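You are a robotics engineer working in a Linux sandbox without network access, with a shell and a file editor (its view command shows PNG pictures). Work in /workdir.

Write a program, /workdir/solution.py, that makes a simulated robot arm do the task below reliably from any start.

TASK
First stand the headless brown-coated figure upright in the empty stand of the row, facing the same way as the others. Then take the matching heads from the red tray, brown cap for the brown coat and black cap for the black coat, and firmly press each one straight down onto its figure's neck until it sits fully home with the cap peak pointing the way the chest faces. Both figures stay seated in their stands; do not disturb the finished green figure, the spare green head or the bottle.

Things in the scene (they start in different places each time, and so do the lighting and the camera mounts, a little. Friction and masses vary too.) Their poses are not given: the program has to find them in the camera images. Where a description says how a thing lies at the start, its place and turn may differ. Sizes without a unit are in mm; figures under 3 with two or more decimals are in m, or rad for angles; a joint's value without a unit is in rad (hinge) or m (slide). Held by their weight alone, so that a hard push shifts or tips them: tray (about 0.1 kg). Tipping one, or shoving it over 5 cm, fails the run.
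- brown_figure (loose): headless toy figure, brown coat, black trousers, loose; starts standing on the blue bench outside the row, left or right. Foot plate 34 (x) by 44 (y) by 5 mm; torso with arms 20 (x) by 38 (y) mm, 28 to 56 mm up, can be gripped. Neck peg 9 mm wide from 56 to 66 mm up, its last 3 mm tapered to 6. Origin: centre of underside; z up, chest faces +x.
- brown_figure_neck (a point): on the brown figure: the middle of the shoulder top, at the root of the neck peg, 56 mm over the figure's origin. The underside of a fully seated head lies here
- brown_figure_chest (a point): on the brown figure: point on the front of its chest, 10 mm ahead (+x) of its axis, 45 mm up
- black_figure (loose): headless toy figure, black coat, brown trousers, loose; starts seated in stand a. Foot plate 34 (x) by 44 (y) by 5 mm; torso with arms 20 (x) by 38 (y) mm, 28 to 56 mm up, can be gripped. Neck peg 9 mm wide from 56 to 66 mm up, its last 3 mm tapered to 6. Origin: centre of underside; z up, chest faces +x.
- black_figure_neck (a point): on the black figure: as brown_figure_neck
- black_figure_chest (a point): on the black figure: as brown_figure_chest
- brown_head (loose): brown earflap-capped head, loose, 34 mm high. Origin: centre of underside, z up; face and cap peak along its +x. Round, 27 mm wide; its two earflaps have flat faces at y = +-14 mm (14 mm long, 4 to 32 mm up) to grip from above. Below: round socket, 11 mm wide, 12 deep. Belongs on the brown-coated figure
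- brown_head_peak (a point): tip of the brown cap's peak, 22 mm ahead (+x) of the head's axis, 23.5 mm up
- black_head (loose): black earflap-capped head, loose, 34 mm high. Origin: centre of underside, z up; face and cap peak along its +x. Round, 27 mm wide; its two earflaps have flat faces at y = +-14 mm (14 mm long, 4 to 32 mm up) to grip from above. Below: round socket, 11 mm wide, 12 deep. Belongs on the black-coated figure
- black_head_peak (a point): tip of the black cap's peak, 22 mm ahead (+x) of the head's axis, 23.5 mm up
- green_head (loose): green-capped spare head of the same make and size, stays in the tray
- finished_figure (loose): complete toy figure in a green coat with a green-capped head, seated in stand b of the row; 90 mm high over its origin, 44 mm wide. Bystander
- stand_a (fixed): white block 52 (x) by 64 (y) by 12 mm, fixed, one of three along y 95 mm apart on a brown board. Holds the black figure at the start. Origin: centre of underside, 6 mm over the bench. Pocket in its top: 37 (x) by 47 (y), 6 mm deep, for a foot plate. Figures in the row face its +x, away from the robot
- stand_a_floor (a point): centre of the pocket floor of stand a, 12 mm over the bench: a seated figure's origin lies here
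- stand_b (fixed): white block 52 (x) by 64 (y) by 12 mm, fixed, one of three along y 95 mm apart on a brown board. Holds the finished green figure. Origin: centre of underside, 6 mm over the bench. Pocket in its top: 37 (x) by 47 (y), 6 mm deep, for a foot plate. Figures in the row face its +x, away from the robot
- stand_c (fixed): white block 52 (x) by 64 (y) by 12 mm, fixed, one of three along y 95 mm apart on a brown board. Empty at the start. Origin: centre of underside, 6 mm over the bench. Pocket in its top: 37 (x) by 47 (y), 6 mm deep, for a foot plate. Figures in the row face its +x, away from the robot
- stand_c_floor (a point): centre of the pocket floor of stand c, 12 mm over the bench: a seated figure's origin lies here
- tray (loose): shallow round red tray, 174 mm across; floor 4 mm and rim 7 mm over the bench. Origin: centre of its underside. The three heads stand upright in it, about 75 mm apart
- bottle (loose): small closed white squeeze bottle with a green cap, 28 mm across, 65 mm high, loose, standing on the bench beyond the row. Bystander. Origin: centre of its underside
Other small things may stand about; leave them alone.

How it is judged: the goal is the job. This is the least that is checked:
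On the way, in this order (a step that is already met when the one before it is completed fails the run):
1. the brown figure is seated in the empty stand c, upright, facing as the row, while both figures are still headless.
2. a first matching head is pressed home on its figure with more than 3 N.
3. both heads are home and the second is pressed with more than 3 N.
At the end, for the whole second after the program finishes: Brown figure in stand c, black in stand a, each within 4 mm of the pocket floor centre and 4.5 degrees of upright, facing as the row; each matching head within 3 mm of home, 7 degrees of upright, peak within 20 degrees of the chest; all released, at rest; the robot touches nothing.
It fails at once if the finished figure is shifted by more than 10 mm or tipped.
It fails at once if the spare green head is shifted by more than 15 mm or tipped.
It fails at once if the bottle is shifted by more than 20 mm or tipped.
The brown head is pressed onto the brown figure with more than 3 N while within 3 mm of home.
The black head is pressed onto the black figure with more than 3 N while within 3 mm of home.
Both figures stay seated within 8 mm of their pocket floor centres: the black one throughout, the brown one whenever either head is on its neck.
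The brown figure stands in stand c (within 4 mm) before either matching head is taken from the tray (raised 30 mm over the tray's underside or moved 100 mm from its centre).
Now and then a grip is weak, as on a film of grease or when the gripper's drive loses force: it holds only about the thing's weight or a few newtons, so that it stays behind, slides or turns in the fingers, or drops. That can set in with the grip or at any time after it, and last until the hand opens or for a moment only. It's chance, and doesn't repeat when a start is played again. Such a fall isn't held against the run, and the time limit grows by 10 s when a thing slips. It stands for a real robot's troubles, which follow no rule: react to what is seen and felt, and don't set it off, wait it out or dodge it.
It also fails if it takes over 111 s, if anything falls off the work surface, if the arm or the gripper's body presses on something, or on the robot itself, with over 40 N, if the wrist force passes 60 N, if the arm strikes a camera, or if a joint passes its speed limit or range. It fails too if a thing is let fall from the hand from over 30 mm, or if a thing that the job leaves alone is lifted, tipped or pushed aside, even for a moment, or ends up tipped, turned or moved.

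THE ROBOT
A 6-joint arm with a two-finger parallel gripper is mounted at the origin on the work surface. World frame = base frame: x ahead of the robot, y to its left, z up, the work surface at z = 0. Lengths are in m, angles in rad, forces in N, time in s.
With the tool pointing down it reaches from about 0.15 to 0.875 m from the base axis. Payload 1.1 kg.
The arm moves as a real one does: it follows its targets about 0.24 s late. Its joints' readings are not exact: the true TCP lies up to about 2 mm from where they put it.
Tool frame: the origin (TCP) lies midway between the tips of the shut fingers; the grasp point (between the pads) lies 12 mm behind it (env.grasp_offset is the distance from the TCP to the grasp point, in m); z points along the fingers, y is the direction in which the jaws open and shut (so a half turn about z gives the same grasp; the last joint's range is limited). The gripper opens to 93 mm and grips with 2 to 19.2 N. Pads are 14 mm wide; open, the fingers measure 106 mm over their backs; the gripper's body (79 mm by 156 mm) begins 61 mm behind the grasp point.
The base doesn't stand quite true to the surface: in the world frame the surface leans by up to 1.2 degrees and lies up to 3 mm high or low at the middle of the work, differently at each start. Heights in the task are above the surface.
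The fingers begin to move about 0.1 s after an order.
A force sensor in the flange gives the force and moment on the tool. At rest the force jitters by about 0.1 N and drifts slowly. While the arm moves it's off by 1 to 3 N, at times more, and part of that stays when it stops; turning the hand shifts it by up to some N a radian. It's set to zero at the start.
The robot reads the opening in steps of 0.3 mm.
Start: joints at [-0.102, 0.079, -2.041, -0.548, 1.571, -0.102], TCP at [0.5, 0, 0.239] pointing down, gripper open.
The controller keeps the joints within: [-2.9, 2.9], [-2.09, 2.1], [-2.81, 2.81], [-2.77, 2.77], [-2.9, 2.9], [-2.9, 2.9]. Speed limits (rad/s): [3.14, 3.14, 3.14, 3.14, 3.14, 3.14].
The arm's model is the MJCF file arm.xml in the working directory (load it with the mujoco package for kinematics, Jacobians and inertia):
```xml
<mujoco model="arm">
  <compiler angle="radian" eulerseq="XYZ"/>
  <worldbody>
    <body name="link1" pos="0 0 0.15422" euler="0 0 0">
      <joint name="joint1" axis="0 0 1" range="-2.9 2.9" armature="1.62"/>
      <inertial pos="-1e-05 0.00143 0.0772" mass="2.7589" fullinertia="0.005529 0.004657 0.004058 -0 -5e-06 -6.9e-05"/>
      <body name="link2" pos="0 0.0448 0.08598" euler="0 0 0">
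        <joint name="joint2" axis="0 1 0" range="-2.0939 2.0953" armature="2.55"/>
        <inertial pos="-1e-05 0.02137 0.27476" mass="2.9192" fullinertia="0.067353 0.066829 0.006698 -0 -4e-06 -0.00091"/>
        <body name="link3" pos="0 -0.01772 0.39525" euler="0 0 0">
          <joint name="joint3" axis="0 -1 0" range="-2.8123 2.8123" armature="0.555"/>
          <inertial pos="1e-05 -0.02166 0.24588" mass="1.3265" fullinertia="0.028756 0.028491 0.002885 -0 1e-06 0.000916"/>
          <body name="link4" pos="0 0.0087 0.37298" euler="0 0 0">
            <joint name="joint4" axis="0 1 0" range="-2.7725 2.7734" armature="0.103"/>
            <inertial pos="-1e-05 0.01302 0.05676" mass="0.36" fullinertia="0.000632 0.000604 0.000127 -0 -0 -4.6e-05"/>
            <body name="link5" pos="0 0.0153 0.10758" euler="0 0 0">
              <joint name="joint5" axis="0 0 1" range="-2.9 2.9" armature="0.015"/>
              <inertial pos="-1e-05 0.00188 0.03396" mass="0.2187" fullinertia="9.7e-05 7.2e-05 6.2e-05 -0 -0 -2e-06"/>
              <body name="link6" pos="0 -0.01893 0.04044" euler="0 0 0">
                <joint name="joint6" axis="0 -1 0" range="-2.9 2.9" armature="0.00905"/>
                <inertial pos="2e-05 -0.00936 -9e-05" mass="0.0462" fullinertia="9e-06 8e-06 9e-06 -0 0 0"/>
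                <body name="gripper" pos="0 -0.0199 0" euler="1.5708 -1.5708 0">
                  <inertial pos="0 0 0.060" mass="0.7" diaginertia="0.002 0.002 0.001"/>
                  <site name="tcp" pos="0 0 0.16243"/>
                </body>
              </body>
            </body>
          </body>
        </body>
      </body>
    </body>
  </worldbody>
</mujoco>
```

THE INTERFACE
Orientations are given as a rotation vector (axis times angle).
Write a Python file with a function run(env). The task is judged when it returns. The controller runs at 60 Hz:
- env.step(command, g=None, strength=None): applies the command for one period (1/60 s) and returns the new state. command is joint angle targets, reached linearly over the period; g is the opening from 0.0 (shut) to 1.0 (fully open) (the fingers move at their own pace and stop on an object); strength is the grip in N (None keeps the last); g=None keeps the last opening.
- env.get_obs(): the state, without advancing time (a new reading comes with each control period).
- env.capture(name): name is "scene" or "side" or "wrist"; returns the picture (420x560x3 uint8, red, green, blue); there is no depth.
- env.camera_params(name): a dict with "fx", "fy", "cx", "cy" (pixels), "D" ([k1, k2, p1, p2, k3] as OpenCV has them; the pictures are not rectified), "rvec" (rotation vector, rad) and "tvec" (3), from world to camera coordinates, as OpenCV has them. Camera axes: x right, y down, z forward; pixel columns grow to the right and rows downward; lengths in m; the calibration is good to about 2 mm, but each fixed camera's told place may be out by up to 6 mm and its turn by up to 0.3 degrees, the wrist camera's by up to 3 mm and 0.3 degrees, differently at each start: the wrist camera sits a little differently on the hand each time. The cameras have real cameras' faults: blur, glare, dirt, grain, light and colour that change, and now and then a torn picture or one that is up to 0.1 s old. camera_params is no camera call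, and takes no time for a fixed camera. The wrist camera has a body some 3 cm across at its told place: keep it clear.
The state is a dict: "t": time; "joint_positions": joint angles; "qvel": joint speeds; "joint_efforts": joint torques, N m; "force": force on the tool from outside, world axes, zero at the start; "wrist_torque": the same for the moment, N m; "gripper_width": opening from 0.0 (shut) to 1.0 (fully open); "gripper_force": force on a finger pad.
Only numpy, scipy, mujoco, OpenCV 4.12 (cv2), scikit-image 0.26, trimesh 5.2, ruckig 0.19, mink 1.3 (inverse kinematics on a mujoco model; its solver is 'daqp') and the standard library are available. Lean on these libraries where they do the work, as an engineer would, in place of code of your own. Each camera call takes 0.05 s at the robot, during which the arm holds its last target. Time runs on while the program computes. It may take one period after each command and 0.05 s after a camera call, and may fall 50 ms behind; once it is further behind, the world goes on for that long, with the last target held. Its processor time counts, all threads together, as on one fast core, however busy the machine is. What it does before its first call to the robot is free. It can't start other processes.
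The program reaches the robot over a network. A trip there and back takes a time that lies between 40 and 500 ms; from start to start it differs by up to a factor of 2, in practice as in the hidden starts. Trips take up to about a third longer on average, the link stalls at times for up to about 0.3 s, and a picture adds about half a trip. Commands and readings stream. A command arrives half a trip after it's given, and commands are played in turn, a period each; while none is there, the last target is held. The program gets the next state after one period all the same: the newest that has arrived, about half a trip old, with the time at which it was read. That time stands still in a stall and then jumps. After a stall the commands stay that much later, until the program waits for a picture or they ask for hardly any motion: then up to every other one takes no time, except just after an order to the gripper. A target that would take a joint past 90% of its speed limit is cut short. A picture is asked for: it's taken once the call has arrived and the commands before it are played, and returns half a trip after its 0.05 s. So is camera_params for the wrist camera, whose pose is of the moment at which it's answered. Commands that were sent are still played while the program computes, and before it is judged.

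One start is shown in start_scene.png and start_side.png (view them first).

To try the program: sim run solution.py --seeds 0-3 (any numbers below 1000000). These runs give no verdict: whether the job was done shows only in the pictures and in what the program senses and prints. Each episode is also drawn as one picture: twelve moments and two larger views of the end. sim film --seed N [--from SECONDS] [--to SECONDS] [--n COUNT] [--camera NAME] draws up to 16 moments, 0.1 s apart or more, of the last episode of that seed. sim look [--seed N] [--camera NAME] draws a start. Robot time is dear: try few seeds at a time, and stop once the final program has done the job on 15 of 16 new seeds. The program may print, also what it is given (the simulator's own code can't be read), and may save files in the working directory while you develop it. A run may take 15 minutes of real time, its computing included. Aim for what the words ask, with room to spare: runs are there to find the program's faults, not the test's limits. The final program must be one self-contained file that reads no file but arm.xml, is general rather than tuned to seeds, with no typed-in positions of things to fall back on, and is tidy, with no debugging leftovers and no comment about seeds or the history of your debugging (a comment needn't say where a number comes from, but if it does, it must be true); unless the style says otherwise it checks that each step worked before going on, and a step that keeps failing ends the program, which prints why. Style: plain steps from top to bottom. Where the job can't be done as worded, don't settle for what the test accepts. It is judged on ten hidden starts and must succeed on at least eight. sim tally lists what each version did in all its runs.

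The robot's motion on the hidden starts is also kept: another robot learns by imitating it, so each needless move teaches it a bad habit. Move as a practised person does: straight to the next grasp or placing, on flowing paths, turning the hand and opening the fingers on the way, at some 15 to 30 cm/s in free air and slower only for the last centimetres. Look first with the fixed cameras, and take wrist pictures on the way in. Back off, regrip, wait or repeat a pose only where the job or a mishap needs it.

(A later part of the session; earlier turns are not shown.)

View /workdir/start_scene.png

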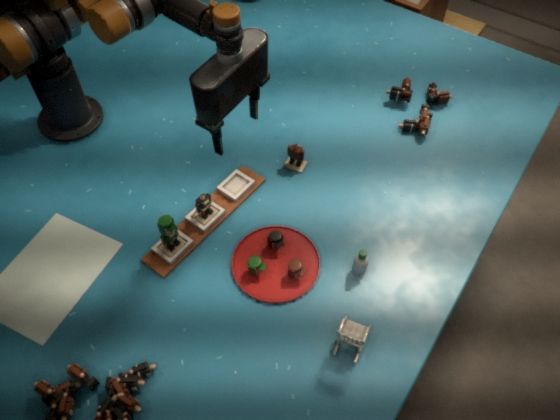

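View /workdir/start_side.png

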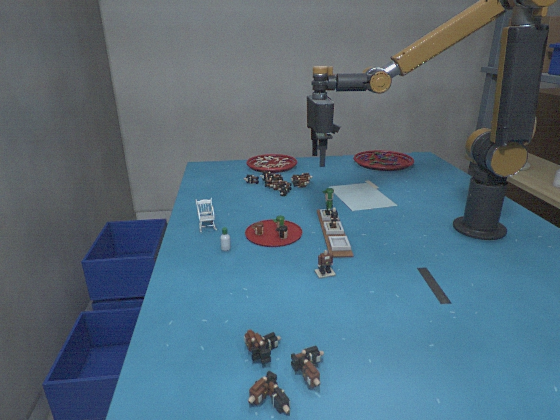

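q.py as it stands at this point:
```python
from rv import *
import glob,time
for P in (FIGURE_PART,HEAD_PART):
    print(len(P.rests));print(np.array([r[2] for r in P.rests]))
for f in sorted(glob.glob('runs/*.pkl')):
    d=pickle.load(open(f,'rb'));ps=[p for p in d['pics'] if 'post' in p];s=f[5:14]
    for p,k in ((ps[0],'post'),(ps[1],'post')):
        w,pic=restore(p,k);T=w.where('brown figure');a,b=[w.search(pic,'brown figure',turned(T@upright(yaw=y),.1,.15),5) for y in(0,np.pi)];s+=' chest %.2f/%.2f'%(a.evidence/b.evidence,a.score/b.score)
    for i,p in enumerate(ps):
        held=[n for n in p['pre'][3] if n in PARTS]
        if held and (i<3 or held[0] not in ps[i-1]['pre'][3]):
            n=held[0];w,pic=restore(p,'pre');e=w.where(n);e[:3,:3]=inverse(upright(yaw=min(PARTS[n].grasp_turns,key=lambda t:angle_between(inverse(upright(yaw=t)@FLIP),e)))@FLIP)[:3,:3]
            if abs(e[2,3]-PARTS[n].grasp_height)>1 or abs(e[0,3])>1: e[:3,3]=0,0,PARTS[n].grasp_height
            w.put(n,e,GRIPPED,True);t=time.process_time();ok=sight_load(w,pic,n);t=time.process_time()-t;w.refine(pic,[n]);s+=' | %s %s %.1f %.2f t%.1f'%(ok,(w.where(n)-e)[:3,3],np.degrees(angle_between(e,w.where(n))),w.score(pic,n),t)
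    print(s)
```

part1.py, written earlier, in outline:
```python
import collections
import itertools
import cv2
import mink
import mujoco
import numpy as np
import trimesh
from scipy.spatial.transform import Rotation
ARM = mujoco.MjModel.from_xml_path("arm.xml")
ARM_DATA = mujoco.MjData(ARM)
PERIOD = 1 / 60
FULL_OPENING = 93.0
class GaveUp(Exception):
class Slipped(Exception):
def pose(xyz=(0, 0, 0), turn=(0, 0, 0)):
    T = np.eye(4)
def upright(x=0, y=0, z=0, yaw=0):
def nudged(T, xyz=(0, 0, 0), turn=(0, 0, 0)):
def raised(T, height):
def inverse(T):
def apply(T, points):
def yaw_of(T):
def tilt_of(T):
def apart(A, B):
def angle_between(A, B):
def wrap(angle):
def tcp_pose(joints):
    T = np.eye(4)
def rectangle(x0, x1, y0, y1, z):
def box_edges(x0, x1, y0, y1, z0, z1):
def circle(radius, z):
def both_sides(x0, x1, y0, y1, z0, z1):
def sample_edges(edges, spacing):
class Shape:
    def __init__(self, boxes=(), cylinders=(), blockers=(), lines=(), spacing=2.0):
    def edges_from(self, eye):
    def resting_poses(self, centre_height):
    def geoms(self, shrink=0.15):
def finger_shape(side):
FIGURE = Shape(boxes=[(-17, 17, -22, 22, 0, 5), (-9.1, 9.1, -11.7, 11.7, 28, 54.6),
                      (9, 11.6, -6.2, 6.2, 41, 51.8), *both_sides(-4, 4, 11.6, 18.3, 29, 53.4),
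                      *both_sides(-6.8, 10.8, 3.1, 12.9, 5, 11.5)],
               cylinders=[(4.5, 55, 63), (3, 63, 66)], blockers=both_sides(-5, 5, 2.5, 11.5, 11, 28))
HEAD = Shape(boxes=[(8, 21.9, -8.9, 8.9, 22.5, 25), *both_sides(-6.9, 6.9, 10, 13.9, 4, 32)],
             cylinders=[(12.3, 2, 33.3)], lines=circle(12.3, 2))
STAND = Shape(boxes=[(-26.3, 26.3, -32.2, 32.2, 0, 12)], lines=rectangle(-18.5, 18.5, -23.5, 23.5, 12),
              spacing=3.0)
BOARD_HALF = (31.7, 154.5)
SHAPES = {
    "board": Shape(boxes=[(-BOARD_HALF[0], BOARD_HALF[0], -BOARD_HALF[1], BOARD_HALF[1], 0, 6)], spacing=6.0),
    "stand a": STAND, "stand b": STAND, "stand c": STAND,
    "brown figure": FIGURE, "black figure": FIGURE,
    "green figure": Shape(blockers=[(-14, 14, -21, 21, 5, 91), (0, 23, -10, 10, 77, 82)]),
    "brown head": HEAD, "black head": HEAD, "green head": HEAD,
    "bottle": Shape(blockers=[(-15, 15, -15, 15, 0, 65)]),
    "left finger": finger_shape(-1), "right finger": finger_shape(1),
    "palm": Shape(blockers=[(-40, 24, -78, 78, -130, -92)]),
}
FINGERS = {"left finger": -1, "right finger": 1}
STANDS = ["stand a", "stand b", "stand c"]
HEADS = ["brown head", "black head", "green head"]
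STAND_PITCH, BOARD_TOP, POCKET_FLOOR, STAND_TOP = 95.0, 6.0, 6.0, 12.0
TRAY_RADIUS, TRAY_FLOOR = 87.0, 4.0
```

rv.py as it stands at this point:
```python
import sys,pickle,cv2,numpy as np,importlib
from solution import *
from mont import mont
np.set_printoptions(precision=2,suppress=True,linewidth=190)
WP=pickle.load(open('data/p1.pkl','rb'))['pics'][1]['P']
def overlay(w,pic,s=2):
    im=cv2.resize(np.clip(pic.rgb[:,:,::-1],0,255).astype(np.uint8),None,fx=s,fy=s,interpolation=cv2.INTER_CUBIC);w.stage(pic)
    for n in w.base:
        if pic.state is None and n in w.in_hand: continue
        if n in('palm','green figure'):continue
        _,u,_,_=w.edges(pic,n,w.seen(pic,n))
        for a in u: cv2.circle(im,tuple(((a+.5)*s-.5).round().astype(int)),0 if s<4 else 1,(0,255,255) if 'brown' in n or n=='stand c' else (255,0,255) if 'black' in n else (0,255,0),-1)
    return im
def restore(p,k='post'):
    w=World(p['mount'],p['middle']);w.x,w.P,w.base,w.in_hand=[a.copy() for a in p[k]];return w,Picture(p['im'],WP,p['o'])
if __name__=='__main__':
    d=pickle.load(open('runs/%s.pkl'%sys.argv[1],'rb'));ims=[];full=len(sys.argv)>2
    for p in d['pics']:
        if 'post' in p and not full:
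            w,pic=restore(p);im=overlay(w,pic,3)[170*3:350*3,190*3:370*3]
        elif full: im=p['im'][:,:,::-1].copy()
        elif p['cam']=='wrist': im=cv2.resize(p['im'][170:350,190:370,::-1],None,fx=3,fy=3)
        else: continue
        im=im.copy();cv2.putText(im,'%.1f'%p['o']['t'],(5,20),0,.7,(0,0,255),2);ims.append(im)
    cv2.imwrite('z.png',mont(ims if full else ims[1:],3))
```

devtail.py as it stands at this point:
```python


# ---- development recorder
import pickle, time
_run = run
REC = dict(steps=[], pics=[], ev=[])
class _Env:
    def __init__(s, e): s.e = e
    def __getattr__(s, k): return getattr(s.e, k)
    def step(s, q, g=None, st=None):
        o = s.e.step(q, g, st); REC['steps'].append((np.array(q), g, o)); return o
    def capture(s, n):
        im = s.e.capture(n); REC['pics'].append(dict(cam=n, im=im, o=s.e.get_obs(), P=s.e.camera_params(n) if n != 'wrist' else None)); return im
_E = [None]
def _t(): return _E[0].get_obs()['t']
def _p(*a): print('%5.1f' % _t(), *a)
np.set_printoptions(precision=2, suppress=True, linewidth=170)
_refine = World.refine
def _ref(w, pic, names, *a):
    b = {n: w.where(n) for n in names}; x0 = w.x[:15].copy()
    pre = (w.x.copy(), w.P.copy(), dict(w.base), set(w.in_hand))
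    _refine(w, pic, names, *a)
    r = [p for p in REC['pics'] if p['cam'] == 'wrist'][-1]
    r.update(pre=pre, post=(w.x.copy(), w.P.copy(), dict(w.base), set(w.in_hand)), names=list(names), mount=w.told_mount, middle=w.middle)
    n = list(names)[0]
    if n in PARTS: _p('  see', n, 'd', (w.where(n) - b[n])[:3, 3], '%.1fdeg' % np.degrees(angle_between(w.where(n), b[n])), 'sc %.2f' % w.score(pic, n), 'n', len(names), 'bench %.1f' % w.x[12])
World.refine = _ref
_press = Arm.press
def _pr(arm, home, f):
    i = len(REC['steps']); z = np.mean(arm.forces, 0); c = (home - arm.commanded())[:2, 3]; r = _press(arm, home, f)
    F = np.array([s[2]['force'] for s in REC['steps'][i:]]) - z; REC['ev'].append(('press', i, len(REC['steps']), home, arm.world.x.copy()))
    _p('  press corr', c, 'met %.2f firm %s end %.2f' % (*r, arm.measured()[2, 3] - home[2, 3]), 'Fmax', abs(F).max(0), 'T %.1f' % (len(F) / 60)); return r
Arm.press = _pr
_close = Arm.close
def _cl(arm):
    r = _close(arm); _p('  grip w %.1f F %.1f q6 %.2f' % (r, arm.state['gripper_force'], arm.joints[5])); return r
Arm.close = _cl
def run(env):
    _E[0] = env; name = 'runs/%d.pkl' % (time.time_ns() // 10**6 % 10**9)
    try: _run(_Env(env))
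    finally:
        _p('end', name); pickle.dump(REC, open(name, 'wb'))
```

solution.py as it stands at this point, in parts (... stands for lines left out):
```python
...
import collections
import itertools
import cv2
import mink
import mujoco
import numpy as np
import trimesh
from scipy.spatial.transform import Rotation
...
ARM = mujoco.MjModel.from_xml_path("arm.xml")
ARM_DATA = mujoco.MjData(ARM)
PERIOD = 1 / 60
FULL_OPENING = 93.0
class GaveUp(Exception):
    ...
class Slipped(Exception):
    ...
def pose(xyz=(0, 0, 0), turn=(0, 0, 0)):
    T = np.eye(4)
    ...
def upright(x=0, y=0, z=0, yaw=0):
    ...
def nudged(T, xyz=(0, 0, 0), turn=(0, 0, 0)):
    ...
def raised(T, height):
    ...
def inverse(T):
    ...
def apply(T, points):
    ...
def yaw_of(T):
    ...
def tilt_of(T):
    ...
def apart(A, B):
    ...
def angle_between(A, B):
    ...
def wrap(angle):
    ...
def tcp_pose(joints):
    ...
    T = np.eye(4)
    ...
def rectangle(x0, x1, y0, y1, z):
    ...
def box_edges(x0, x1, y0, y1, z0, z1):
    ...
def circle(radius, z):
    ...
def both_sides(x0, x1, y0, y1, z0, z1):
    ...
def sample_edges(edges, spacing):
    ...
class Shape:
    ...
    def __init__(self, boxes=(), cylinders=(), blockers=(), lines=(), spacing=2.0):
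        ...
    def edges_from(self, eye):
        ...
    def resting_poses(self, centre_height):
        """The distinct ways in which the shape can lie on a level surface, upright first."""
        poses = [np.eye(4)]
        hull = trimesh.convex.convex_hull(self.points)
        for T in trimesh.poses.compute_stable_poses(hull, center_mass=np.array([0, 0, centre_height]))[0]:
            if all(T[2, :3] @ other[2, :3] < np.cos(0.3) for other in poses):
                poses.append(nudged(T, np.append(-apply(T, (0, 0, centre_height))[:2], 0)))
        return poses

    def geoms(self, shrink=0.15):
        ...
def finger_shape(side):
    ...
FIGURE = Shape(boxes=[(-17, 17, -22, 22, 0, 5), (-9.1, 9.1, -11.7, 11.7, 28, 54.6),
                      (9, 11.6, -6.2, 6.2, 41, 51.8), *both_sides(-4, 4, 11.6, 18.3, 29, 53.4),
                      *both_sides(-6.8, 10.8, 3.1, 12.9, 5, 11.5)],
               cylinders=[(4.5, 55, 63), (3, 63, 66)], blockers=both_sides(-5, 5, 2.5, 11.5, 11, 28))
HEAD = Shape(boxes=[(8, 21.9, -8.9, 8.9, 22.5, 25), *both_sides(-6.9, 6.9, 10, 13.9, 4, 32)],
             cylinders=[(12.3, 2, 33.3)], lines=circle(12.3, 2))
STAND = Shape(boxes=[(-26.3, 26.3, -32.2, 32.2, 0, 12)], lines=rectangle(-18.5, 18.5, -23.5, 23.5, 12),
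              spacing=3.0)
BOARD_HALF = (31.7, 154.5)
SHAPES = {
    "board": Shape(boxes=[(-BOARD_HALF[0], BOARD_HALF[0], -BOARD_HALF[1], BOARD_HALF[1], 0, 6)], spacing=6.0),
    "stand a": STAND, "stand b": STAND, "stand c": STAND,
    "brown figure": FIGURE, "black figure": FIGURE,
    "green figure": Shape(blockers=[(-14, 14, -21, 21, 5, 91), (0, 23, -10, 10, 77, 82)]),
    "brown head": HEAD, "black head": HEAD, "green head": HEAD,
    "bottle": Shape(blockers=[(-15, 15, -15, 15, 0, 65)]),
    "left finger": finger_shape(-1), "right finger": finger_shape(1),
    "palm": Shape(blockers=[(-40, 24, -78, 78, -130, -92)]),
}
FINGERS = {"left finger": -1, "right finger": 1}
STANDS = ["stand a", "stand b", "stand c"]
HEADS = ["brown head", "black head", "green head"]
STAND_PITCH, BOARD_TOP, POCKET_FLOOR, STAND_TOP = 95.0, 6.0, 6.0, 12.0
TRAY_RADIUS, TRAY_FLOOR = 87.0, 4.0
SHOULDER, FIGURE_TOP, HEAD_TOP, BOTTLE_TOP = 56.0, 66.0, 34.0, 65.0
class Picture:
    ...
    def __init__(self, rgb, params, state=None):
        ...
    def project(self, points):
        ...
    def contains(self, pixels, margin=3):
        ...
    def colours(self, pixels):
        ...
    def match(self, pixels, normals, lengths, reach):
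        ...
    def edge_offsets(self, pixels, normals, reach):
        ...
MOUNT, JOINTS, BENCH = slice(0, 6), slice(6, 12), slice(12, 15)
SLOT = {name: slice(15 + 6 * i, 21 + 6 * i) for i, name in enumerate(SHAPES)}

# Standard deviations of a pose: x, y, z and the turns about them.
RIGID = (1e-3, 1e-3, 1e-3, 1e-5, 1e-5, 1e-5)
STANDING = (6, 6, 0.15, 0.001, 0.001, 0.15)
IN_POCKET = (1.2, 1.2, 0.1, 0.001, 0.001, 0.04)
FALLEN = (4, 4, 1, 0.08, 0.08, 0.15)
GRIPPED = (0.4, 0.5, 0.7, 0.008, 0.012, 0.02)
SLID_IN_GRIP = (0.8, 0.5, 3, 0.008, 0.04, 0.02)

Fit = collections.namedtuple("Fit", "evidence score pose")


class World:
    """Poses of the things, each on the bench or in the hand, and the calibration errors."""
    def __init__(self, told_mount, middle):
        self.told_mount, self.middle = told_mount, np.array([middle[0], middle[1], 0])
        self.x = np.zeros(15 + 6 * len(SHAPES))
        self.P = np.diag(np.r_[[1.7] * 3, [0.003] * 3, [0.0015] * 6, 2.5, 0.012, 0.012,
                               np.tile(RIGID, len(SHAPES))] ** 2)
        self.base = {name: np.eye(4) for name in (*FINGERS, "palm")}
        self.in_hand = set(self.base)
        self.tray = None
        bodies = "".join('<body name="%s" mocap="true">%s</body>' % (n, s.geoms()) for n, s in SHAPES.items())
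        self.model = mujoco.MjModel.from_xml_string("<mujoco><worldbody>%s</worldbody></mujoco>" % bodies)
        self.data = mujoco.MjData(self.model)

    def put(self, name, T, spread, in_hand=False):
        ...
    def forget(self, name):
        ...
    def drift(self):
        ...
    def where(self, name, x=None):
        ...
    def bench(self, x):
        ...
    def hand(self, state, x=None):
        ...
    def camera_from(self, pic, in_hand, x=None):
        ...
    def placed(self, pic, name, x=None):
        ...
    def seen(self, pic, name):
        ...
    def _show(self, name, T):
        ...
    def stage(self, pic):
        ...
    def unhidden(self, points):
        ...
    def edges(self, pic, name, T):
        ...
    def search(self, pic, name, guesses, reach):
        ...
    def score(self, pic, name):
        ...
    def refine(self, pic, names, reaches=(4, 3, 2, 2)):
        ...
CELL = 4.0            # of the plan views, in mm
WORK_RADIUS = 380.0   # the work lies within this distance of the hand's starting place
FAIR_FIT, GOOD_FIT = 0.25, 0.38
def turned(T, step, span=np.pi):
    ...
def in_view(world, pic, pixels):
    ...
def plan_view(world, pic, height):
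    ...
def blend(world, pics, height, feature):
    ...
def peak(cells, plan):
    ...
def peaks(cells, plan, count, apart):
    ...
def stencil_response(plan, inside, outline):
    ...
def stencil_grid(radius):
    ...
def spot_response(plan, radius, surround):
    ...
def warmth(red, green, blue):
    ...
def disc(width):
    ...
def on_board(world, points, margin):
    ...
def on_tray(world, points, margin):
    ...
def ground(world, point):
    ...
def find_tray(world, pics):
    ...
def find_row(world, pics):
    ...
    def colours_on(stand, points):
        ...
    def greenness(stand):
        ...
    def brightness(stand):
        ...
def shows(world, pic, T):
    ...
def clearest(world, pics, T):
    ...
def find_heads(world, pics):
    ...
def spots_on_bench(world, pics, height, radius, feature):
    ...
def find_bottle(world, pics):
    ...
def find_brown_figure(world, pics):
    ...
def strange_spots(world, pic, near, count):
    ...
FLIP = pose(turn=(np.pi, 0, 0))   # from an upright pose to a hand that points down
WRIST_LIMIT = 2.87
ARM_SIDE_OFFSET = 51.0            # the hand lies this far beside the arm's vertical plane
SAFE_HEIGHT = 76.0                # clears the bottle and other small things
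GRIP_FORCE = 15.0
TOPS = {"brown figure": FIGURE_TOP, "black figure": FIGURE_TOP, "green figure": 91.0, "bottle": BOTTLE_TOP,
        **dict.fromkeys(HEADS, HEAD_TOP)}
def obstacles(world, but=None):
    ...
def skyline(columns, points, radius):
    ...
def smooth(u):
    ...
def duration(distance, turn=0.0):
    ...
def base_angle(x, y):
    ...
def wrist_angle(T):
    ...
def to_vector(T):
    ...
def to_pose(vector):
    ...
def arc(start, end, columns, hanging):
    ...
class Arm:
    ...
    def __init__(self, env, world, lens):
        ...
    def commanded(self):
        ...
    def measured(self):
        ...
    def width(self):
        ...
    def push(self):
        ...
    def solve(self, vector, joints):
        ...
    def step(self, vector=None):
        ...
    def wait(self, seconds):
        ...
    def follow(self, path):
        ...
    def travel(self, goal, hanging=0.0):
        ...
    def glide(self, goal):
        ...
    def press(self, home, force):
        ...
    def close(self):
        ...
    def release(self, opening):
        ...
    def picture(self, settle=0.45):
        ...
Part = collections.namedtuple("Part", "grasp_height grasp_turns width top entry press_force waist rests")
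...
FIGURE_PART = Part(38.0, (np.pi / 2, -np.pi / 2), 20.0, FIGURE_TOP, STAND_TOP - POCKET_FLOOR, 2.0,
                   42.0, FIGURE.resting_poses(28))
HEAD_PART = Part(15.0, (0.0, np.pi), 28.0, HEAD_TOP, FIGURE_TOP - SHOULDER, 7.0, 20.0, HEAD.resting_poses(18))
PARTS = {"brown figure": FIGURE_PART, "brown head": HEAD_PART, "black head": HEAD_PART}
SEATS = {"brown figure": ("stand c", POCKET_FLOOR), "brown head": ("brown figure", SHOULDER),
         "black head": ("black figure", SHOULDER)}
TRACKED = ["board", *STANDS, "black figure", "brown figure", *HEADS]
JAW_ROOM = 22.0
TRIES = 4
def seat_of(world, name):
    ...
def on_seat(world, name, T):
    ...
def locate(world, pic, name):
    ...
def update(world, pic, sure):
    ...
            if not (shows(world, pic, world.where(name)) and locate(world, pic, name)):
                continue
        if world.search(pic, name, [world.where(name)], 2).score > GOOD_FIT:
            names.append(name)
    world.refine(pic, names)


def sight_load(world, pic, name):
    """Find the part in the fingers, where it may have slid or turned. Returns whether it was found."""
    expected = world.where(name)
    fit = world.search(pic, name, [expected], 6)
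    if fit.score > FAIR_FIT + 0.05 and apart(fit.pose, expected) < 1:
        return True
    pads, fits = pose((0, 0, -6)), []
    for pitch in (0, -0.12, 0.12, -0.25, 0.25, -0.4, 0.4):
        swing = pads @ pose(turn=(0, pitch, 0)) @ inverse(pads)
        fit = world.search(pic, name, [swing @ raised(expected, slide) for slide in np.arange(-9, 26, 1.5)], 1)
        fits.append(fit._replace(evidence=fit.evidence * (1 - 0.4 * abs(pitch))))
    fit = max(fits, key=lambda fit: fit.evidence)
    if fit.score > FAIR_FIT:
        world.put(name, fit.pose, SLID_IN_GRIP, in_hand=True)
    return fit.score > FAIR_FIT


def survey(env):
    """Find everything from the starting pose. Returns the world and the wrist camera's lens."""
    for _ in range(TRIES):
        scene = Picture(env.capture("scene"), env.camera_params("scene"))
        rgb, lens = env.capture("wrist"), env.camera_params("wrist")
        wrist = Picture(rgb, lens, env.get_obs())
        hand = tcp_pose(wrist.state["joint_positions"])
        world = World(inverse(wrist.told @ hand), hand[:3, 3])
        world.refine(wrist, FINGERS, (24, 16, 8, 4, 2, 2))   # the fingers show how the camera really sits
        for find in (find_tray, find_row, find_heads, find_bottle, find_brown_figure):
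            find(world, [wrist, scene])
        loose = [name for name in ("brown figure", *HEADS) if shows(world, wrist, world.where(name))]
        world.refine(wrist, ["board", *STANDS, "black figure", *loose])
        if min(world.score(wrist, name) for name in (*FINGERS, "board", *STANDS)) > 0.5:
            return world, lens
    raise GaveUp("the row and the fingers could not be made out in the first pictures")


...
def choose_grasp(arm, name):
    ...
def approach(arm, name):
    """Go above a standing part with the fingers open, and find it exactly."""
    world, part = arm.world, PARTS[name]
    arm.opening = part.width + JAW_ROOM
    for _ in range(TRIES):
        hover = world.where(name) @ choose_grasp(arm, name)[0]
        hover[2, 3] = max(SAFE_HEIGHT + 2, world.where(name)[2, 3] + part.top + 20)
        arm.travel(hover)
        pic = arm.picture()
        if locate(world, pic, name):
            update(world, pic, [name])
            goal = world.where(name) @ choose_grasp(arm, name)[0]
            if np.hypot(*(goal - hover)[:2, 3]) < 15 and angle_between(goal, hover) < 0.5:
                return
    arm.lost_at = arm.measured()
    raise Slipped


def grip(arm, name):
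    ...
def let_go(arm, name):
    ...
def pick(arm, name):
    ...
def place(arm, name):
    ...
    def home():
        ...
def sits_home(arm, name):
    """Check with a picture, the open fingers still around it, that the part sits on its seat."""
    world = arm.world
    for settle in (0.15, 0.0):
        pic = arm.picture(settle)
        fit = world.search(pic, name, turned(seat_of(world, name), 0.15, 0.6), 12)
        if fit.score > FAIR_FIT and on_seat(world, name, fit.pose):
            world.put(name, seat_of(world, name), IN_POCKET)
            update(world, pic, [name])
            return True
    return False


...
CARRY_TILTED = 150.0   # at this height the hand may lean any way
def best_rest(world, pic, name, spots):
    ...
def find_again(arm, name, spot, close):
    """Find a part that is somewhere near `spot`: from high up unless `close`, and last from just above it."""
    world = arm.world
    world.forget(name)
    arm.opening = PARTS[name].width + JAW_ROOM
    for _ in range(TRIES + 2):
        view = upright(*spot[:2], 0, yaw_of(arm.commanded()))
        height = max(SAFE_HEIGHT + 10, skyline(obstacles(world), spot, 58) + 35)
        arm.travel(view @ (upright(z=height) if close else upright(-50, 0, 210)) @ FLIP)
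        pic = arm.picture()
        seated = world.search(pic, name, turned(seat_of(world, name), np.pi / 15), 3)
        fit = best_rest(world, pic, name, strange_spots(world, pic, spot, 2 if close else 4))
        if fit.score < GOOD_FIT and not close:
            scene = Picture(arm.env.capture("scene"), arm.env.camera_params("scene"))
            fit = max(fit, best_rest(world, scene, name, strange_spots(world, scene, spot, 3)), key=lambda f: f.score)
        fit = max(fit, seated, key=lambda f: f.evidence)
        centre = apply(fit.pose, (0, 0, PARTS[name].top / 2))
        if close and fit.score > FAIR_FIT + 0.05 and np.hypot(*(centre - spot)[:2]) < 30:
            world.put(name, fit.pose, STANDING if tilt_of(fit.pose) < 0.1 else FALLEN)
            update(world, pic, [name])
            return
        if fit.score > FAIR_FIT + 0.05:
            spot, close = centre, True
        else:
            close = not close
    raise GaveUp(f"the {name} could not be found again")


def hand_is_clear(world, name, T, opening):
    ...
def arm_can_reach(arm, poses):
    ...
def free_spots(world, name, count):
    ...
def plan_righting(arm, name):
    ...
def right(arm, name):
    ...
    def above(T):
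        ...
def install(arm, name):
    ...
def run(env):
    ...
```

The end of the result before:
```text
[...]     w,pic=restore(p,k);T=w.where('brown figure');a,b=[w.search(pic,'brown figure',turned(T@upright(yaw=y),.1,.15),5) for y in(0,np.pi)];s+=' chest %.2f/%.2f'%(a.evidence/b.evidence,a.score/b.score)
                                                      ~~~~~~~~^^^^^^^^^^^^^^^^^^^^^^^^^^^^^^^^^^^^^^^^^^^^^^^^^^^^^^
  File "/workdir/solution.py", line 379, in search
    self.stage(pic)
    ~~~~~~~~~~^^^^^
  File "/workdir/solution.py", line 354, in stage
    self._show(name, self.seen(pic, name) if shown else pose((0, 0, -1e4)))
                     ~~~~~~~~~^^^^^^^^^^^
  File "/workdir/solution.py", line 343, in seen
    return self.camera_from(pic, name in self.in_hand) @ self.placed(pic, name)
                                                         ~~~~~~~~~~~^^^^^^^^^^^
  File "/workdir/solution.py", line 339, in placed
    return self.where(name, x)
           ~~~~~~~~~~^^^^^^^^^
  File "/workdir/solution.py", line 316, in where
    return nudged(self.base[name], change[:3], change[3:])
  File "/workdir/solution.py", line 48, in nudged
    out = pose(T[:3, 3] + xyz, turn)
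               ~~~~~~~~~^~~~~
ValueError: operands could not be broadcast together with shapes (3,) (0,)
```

```bash
cd /workdir; python - <<'E'
from solution import *
np.set_printoptions(precision=3,suppress=True)
for S,c in((FIGURE,28),(HEAD,18)):
    T,p=trimesh.poses.compute_stable_poses(trimesh.convex.convex_hull(S.points),center_mass=np.array([0,0,c]));print(np.c_[T[:,2],p])
E
python - <<'E'
s=open('/workdir/rv.py').read()
s=s.replace("w.x,w.P,w.base,w.in_hand=[a.copy() for a in p[k]];","x,P,w.base,w.in_hand=[a.copy() for a in p[k]];n=len(x);w.x[:n]=x;w.P[:n,:n]=P;w.tray=p.get('tray');")
open('/workdir/rv.py','w').write(s)
E
sed -i 's/mount=w.told_mount,/tray=w.tray, mount=w.told_mount,/' devtail.py; OMP_NUM_THREADS=1 python q.py | tail -10
```

```text
[[-0.993 -0.    -0.115 17.461  0.325]
 [ 0.988 -0.    -0.157 17.575  0.325]
 [ 0.     0.997 -0.076 22.317  0.123]
 [-0.    -0.997 -0.076 22.317  0.123]
 [ 0.     0.     1.    -0.     0.104]
 [ 0.    -0.    -1.    66.     0.002]]
[[-0.     1.    -0.    13.9    0.151]
 [-0.    -1.     0.    13.9    0.151]
 [ 0.    -0.    -1.    33.3    0.143]
 [-0.     0.     1.    -2.     0.109]
 [ 0.924  0.383 -0.    12.195  0.097]
 [ 0.924 -0.383 -0.    12.195  0.097]
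 [-0.904 -0.     0.428 10.167  0.059]
 [-0.728 -0.522  0.445 10.046  0.03 ]
 [-0.728  0.522  0.445 10.046  0.03 ]
 [-0.65  -0.    -0.76  33.233  0.018]
 [ 0.991 -0.131  0.    12.195  0.016]
 [ 0.991  0.131 -0.    12.195  0.016]
 [ 0.966 -0.259 -0.    12.195  0.016]
 [ 1.    -0.    -0.    12.195  0.016]
 [ 0.966  0.259 -0.    12.195  0.016]
 [-0.496 -0.434 -0.752 33.098  0.01 ]
 [-0.496  0.434 -0.752 33.098  0.01 ]
 [-0.813 -0.337  0.475  9.781  0.004]
 [-0.813  0.337  0.475  9.781  0.004]
 [-0.507 -0.389 -0.769 33.41   0.002]
 [-0.507  0.389 -0.769 33.41   0.002]]
219648530 chest 1.07/1.12 chest 1.07/1.06 | True [-0.03  0.11 -0.12] 0.7 0.45 t0.0 | True [-0.27  0.04 -0.37] 0.5 0.56 t0.0 | True [ 0.02 -0.06  0.2 ] 0.2 0.48 t0.0
219648827 chest 1.08/1.04 chest 1.16/1.12 | True [ 0.29  0.01 -0.13] 0.7 0.46 t0.0 | True [-0.1  -0.01  0.05] 0.3 0.53 t0.0 | True [-0.01 -0.01  0.1 ] 0.1 0.46 t0.0
219820790 chest 1.02/0.97 chest 1.11/1.11 | True [ 0.01 -0.   -0.58] 0.8 0.44 t0.0 | True [-0.06 -0.04 -0.57] 0.2 0.45 t0.0 | True [ 0.16 -0.08 -0.29] 0.5 0.45 t0.0
219821756 chest 1.05/1.09 chest 1.05/1.04 | True [ 0.27 -0.01 -0.1 ] 1.0 0.51 t0.0 | True [ 0.19 -0.01  0.13] 0.3 0.57 t0.0 | True [0.06 0.04 0.05] 0.1 0.52 t0.0
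219822621 chest 1.03/1.09 chest 1.11/1.14 | True [ 0.15 -0.04 -0.49] 0.3 0.50 t0.0 | True [ 0.17 -0.04  0.51] 0.3 0.49 t0.0 | True [ 0.08 -0.02  0.28] 0.1 0.45 t0.0
219822859 chest 0.97/1.01 chest 1.10/1.11 | True [ 0.87 -0.02  1.26] 0.6 0.44 t0.3
219906119 chest 1.13/1.17 chest 1.11/1.11 | True [ 0.29 -0.18 -0.19] 0.6 0.38 t0.0 | True [ 0.03 -0.03  0.25] 0.2 0.41 t0.0 | True [-0.04  0.01 -0.  ] 0.3 0.43 t0.0
219944317 chest 1.10/1.14 chest 1.08/1.08 | True [ 0.3   0.02 -2.47] 1.2 0.50 t0.3 | True [-0.04  0.09 -0.62] 0.2 0.54 t0.0 | True [ 0.01 -0.02 -0.22] 0.4 0.43 t0.0
219959018 chest 1.11/1.06 chest 1.12/1.12 | True [-0.22  0.05 -0.22] 0.7 0.43 t0.0 | True [ 0.52 -0.04  0.23] 0.4 0.56 t0.0 | True [-0.03  0.01  0.04] 0.2 0.51 t0.0
219962588 chest 1.16/1.09 chest 1.10/1.10 | True [-0.06 -0.04 -0.19] 0.2 0.46 t0.0 | True [ 0.02 -0.06 -0.11] 0.3 0.45 t0.0 | True [ 0.11 -0.06 -0.06] 0.2 0.45 t0.0
```

```bash
cd /workdir; cat > q2.py <<'E'
from rv import *
import glob
def vote(w,pic,pts):
    T=w.seen(pic,'brown figure');w.stage(pic)
    a=apply(T,pts);b=apply(T,pts*(-1,1,1));ok=w.unhidden(a)
    w._show('brown figure',T@upright(yaw=np.pi));mujoco.mj_kinematics(w.model,w.data);ok&=w.unhidden(b)
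    if ok.sum()==0:return 0,0
    return ok.sum(),np.log((pic.colours(pic.project(b[ok])).sum(1)+20)/(pic.colours(pic.project(a[ok])).sum(1)+20)).mean()
TOE=np.array([(x,s*y,11.6) for x in(8,9,10) for y in(5,7,9,11) for s in(1,-1)],float)
SH=np.array([(x,y,51.9) for x in(10.2,11) for y in(-4,-2,0,2,4)],float)
for f in sorted(glob.glob('runs/*.pkl')):
    d=pickle.load(open(f,'rb'));ps=[p for p in d['pics'] if 'post' in p];s=f[5:14]
    for p in ps[:3]:
        w,pic=restore(p);s+=' | toe %2d %5.2f shirt %2d %5.2f'%(*vote(w,pic,TOE),*vote(w,pic,SH))
    print(s)
E
OMP_NUM_THREADS=1 python q2.py
```

```text
219648530 | toe  0  0.00 shirt 10 -0.56 | toe  9  0.32 shirt 10 -0.26 | toe 12  1.03 shirt  0  0.00
219648827 | toe  0  0.00 shirt 10 -0.29 | toe  9  0.21 shirt 10 -0.24 | toe 12  1.29 shirt  0  0.00
219820790 | toe  4 -0.70 shirt 10  0.03 | toe 10  0.91 shirt 10 -0.00 | toe 12  0.68 shirt  0  0.00
219821756 | toe  0  0.00 shirt 10 -0.30 | toe  9  1.34 shirt 10  0.14 | toe 12  1.29 shirt  0  0.00
219822621 | toe  9  1.15 shirt 10 -0.27 | toe  9  1.12 shirt 10 -0.04 | toe 12  1.19 shirt  0  0.00
219822859 | toe  6  0.39 shirt 10 -0.73 | toe  9  0.19 shirt 10 -0.21 | toe 12 -0.06 shirt  0  0.00
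219906119 | toe  8  0.24 shirt 10  0.01 | toe  9  0.96 shirt 10 -0.01 | toe 12  1.12 shirt  0  0.00
219944317 | toe 12  0.38 shirt 10 -0.65 | toe 10  0.34 shirt 10 -0.41 | toe 12  0.43 shirt  0  0.00
219959018 | toe  0  0.00 shirt 10 -0.06 | toe 10  0.80 shirt 10 -0.12 | toe 12  1.30 shirt  0  0.00
219962588 | toe  2  0.52 shirt 10 -0.04 | toe 10  0.64 shirt 10 -0.05 | toe 12  0.75 shirt  0  0.00
```

```bash
cd /workdir; python - <<'E'
s=open('solution.py').read()
def rep(a,b):
    global s
    assert a in s,a
    s=s.replace(a,b)
rep('''        for T in trimesh.poses.compute_stable_poses(hull, center_mass=np.array([0, 0, centre_height]))[0]:
''','''        centre = np.array([0, 0, centre_height])
        for T in trimesh.poses.compute_stable_poses(hull, center_mass=centre, threshold=0.012)[0]:
''')
rep("np.append(-apply(T, (0, 0, centre_height))[:2], 0)","(*-apply(T, centre)[:2], 0)")
rep("np.arange(-9, 26, 1.5)], 1)","np.arange(-9, 26, 1.5)], 0)")
rep("SLID_IN_GRIP = (0.8,","SLID_IN_GRIP = (0.5,")
rep("        self.tray = None\n","        self.tray = None\n        self.facing = np.zeros(3)   # the summed evidence for the way the brown figure faces\n")
rep('''def sight_load(''','''def weigh_facing(world, pic, weight):
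    """Front and back of the brown figure are nearly alike: add up what tells them apart, and turn it if need be."""
    name, half_turn = "brown figure", upright(yaw=np.pi)
    T, seen = world.where(name), world.seen(pic, name)
    front, back = (world.search(pic, name, turned(guess, 0.08, 0.12), 2) for guess in (T, T @ half_turn))
    vote = 10 * (front.evidence - back.evidence) / max(front.evidence, back.evidence, 1)
    world.stage(pic)
    toes = np.array(list(itertools.product((8, 9, 10), (-11, -9, -7, -5, 5, 7, 9, 11), [11.6])))
    shirt = np.array(list(itertools.product((10.2, 11), (-4, -2, 0, 2, 4), [51.9])))
    for points, lighter in ((toes, -1), (shirt, 1)):
        ahead, behind = apply(seen, points), apply(seen, points * (-1, 1, 1))
        shown = world.unhidden(ahead) & world.unhidden(behind)
        if shown.sum() > 6:
            here, there = (pic.colours(pic.project(p[shown])).sum(1) + 20 for p in (ahead, behind))
            vote += lighter * np.log(here / there).mean()
    world.facing += weight * vote * T[:3, 0]
    if world.facing @ T[:3, 0] < 0:
        world.base[name] = world.base[name] @ half_turn


def sight_load(''')
rep('''        if min(world.score(wrist, name) for''','''        if "brown figure" in loose:
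            weigh_facing(world, wrist, 0.5)
        if min(world.score(wrist, name) for''')
rep('''            update(world, pic, [name])
            goal =''','''            update(world, pic, [name])
            if part is FIGURE_PART:
                weigh_facing(world, pic, 1.0)
            goal =''')
rep('''    world.forget(name)
''','''    world.forget(name)
    world.facing[:] = 0
''')
open('solution.py','w').write(s)
E
rm part1.py part2.py; sed -i 's/from part1/from solution/' t1.py
cat > q2.py <<'E'
from rv import *
import glob
for f in sorted(glob.glob('runs/*.pkl')):
    d=pickle.load(open(f,'rb'));ps=[p for p in d['pics'] if 'post' in p];s=f[5:14]
    for p in ps[:2]:
      for flip in (0,np.pi):
        w,pic=restore(p,'pre');n='brown figure';w.base[n]=w.base[n]@upright(yaw=flip);w.refine(pic,p['names']);x=w.where(n)[:3,0];weigh_facing(w,pic,1);s+=' %5.2f'%(w.facing@x)
      s+=' |'
    print(s)
E
OMP_NUM_THREADS=1 python q2.py
cat >> devtail.py <<'E'
_wf = weigh_facing
def weigh_facing(w, pic, k):
    _wf(w, pic, k); _p('  facing %.2f' % (w.facing @ w.where('brown figure')[:3, 0]))
_fa = find_again
def find_again(arm, name, spot, close):
    _p('  find', name, spot, close); _fa(arm, name, spot, close); _p('  found', arm.world.where(name)[:3, 3], 'up', arm.world.where(name)[2, :3])
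_br = best_rest
def best_rest(w, pic, name, spots):
    f = _br(w, pic, name, spots); _p('  rest', np.array(spots)[:, :2].tolist(), '%.2f' % f.score, f.pose[:3, 3], f.pose[2, :3]); return f
_pl = plan_righting
def plan_righting(arm, name):
    r = _pl(arm, name); _p('  plan', to_vector(r[0]), to_vector(r[1]), r[2]); return r
DROPS = {}
_follow = Arm.follow
def _fo(arm, path):
    held = [n for n in arm.world.in_hand if n in DROPS]
    if held and arm.holding and len(path) > 60:
        u = DROPS.pop(held[0]); i = len(REC['steps']) + int(u * len(path)); DROPS['at'] = (i, i + 9, (arm.width() + 6) / 93)
    _follow(arm, path)
Arm.follow = _fo
_step = _Env.step
def _st(s, q, g=None, st=None):
    a, b, w = DROPS.get('at', (0, 0, 0))
    return _step(s, q, w if a <= len(REC['steps']) < b else g, st)
_Env.step = _st
E
mk(){ (cat solution.py devtail.py; echo "DROPS.update($2)") > $1; }; mk d1.py "{'brown figure':.55}"; mk d2.py "{'brown head':.55}"
sim run d1.py --seeds 3 | cut -c1-170;  sim run d2.py --seeds 6 | cut -c1-170
```

```text
219648530  1.02 -1.07 |  1.39 -1.33 |
219648827  1.01 -1.22 |  2.00 -1.95 |
219820790  0.13 -0.29 |  1.79 -1.90 |
219821756  0.80 -0.81 |  1.83 -2.26 |
219822621  1.67 -1.79 |  2.27 -2.22 |
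219822859  0.44 -0.87 |  1.49 -1.46 |
219906119  1.56 -1.47 |  1.80 -1.87 |
219944317  2.18 -2.11 |  1.64 -1.75 |
219959018  0.86 -0.91 |  1.75 -2.01 |
219962588  1.52 -1.46 |  1.68 -1.70 |
seed 3: stopped at 4.39 s: the program stopped with an error, or used up its computing time (4.39 s, 0.36 s of it while the program computed)
  peaks (forces smoothed over 0.04 s; joint_speed as a share of its limit): {'wrist_N': 1.46, 'joint_speed': 0.51}
  printed:
    Traceback (most recent call last):
      File "/workdir/d1.py", line 1287, in run
        try: _run(_Env(env))
             ~~~~^^^^^^^^^^^
      File "/workdir/d1.py", line 1241, in run
        install(arm, "brown figure")
        ~~~~~~~^^^^^^^^^^^^^^^^^^^^^
      File "/workdir/d1.py", line 1220, in install
        pick(arm, name)
        ~~~~^^^^^^^^^^^
      File "/workdir/d1.py", line 1022, in pick
        grip(arm, name)
        ~~~~^^^^^^^^^^^
      File "/workdir/d1.py", line 994, in grip
        arm.close()
        ~~~~~~~~~^^
      File "/workdir/d1.py", line 1283, in _cl
        r = _close(arm); _p('  grip w %.1f F %.1f q6 %.2f' % (r, arm.state['gripper_force'], arm.joints[5])); return r
                            ~~~~~~~~~~~~~~~~~~~~~~~~~~~~~~~^~~~~~~~~~~~~~~~~~~~~~~~~~~~~~~~~~~~~~~~~~~~~~~~
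    TypeError: must be real number, not NoneType
      0.9   facing 0.36
      2.9   see brown figure d [0.38 0.13 0.02] 0.0deg sc 0.58 n 4 bench -3.6
      2.9   facing 1.84
      4.3 end runs/220709016.pkl
seed 3 drawn, picture: /workdir/pics/film_38_3.png
1 run
seed 6: stopped at 4.58 s: the program stopped with an error, or used up its computing time (4.58 s, 0.42 s of it while the program computed)
  peaks (forces smoothed over 0.04 s; joint_speed as a share of its limit): {'wrist_N': 2.03, 'joint_speed': 0.5}
  printed:
    Traceback (most recent call last):
      File "/workdir/d2.py", line 1287, in run
        try: _run(_Env(env))
             ~~~~^^^^^^^^^^^
      File "/workdir/d2.py", line 1241, in run
        install(arm, "brown figure")
        ~~~~~~~^^^^^^^^^^^^^^^^^^^^^
      File "/workdir/d2.py", line 1220, in install
        pick(arm, name)
        ~~~~^^^^^^^^^^^
      File "/workdir/d2.py", line 1022, in pick
        grip(arm, name)
        ~~~~^^^^^^^^^^^
      File "/workdir/d2.py", line 994, in grip
        arm.close()
        ~~~~~~~~~^^
      File "/workdir/d2.py", line 1283, in _cl
        r = _close(arm); _p('  grip w %.1f F %.1f q6 %.2f' % (r, arm.state['gripper_force'], arm.joints[5])); return r
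                            ~~~~~~~~~~~~~~~~~~~~~~~~~~~~~~~^~~~~~~~~~~~~~~~~~~~~~~~~~~~~~~~~~~~~~~~~~~~~~~~
    TypeError: must be real number, not NoneType
      0.9   facing 0.78
      3.0   see brown figure d [0.61 0.14 0.01] 0.3deg sc 0.54 n 4 bench 2.0
      3.0   facing 2.49
      4.5 end runs/220734766.pkl
seed 6 drawn, picture: /workdir/pics/film_39_6.png
1 run
```

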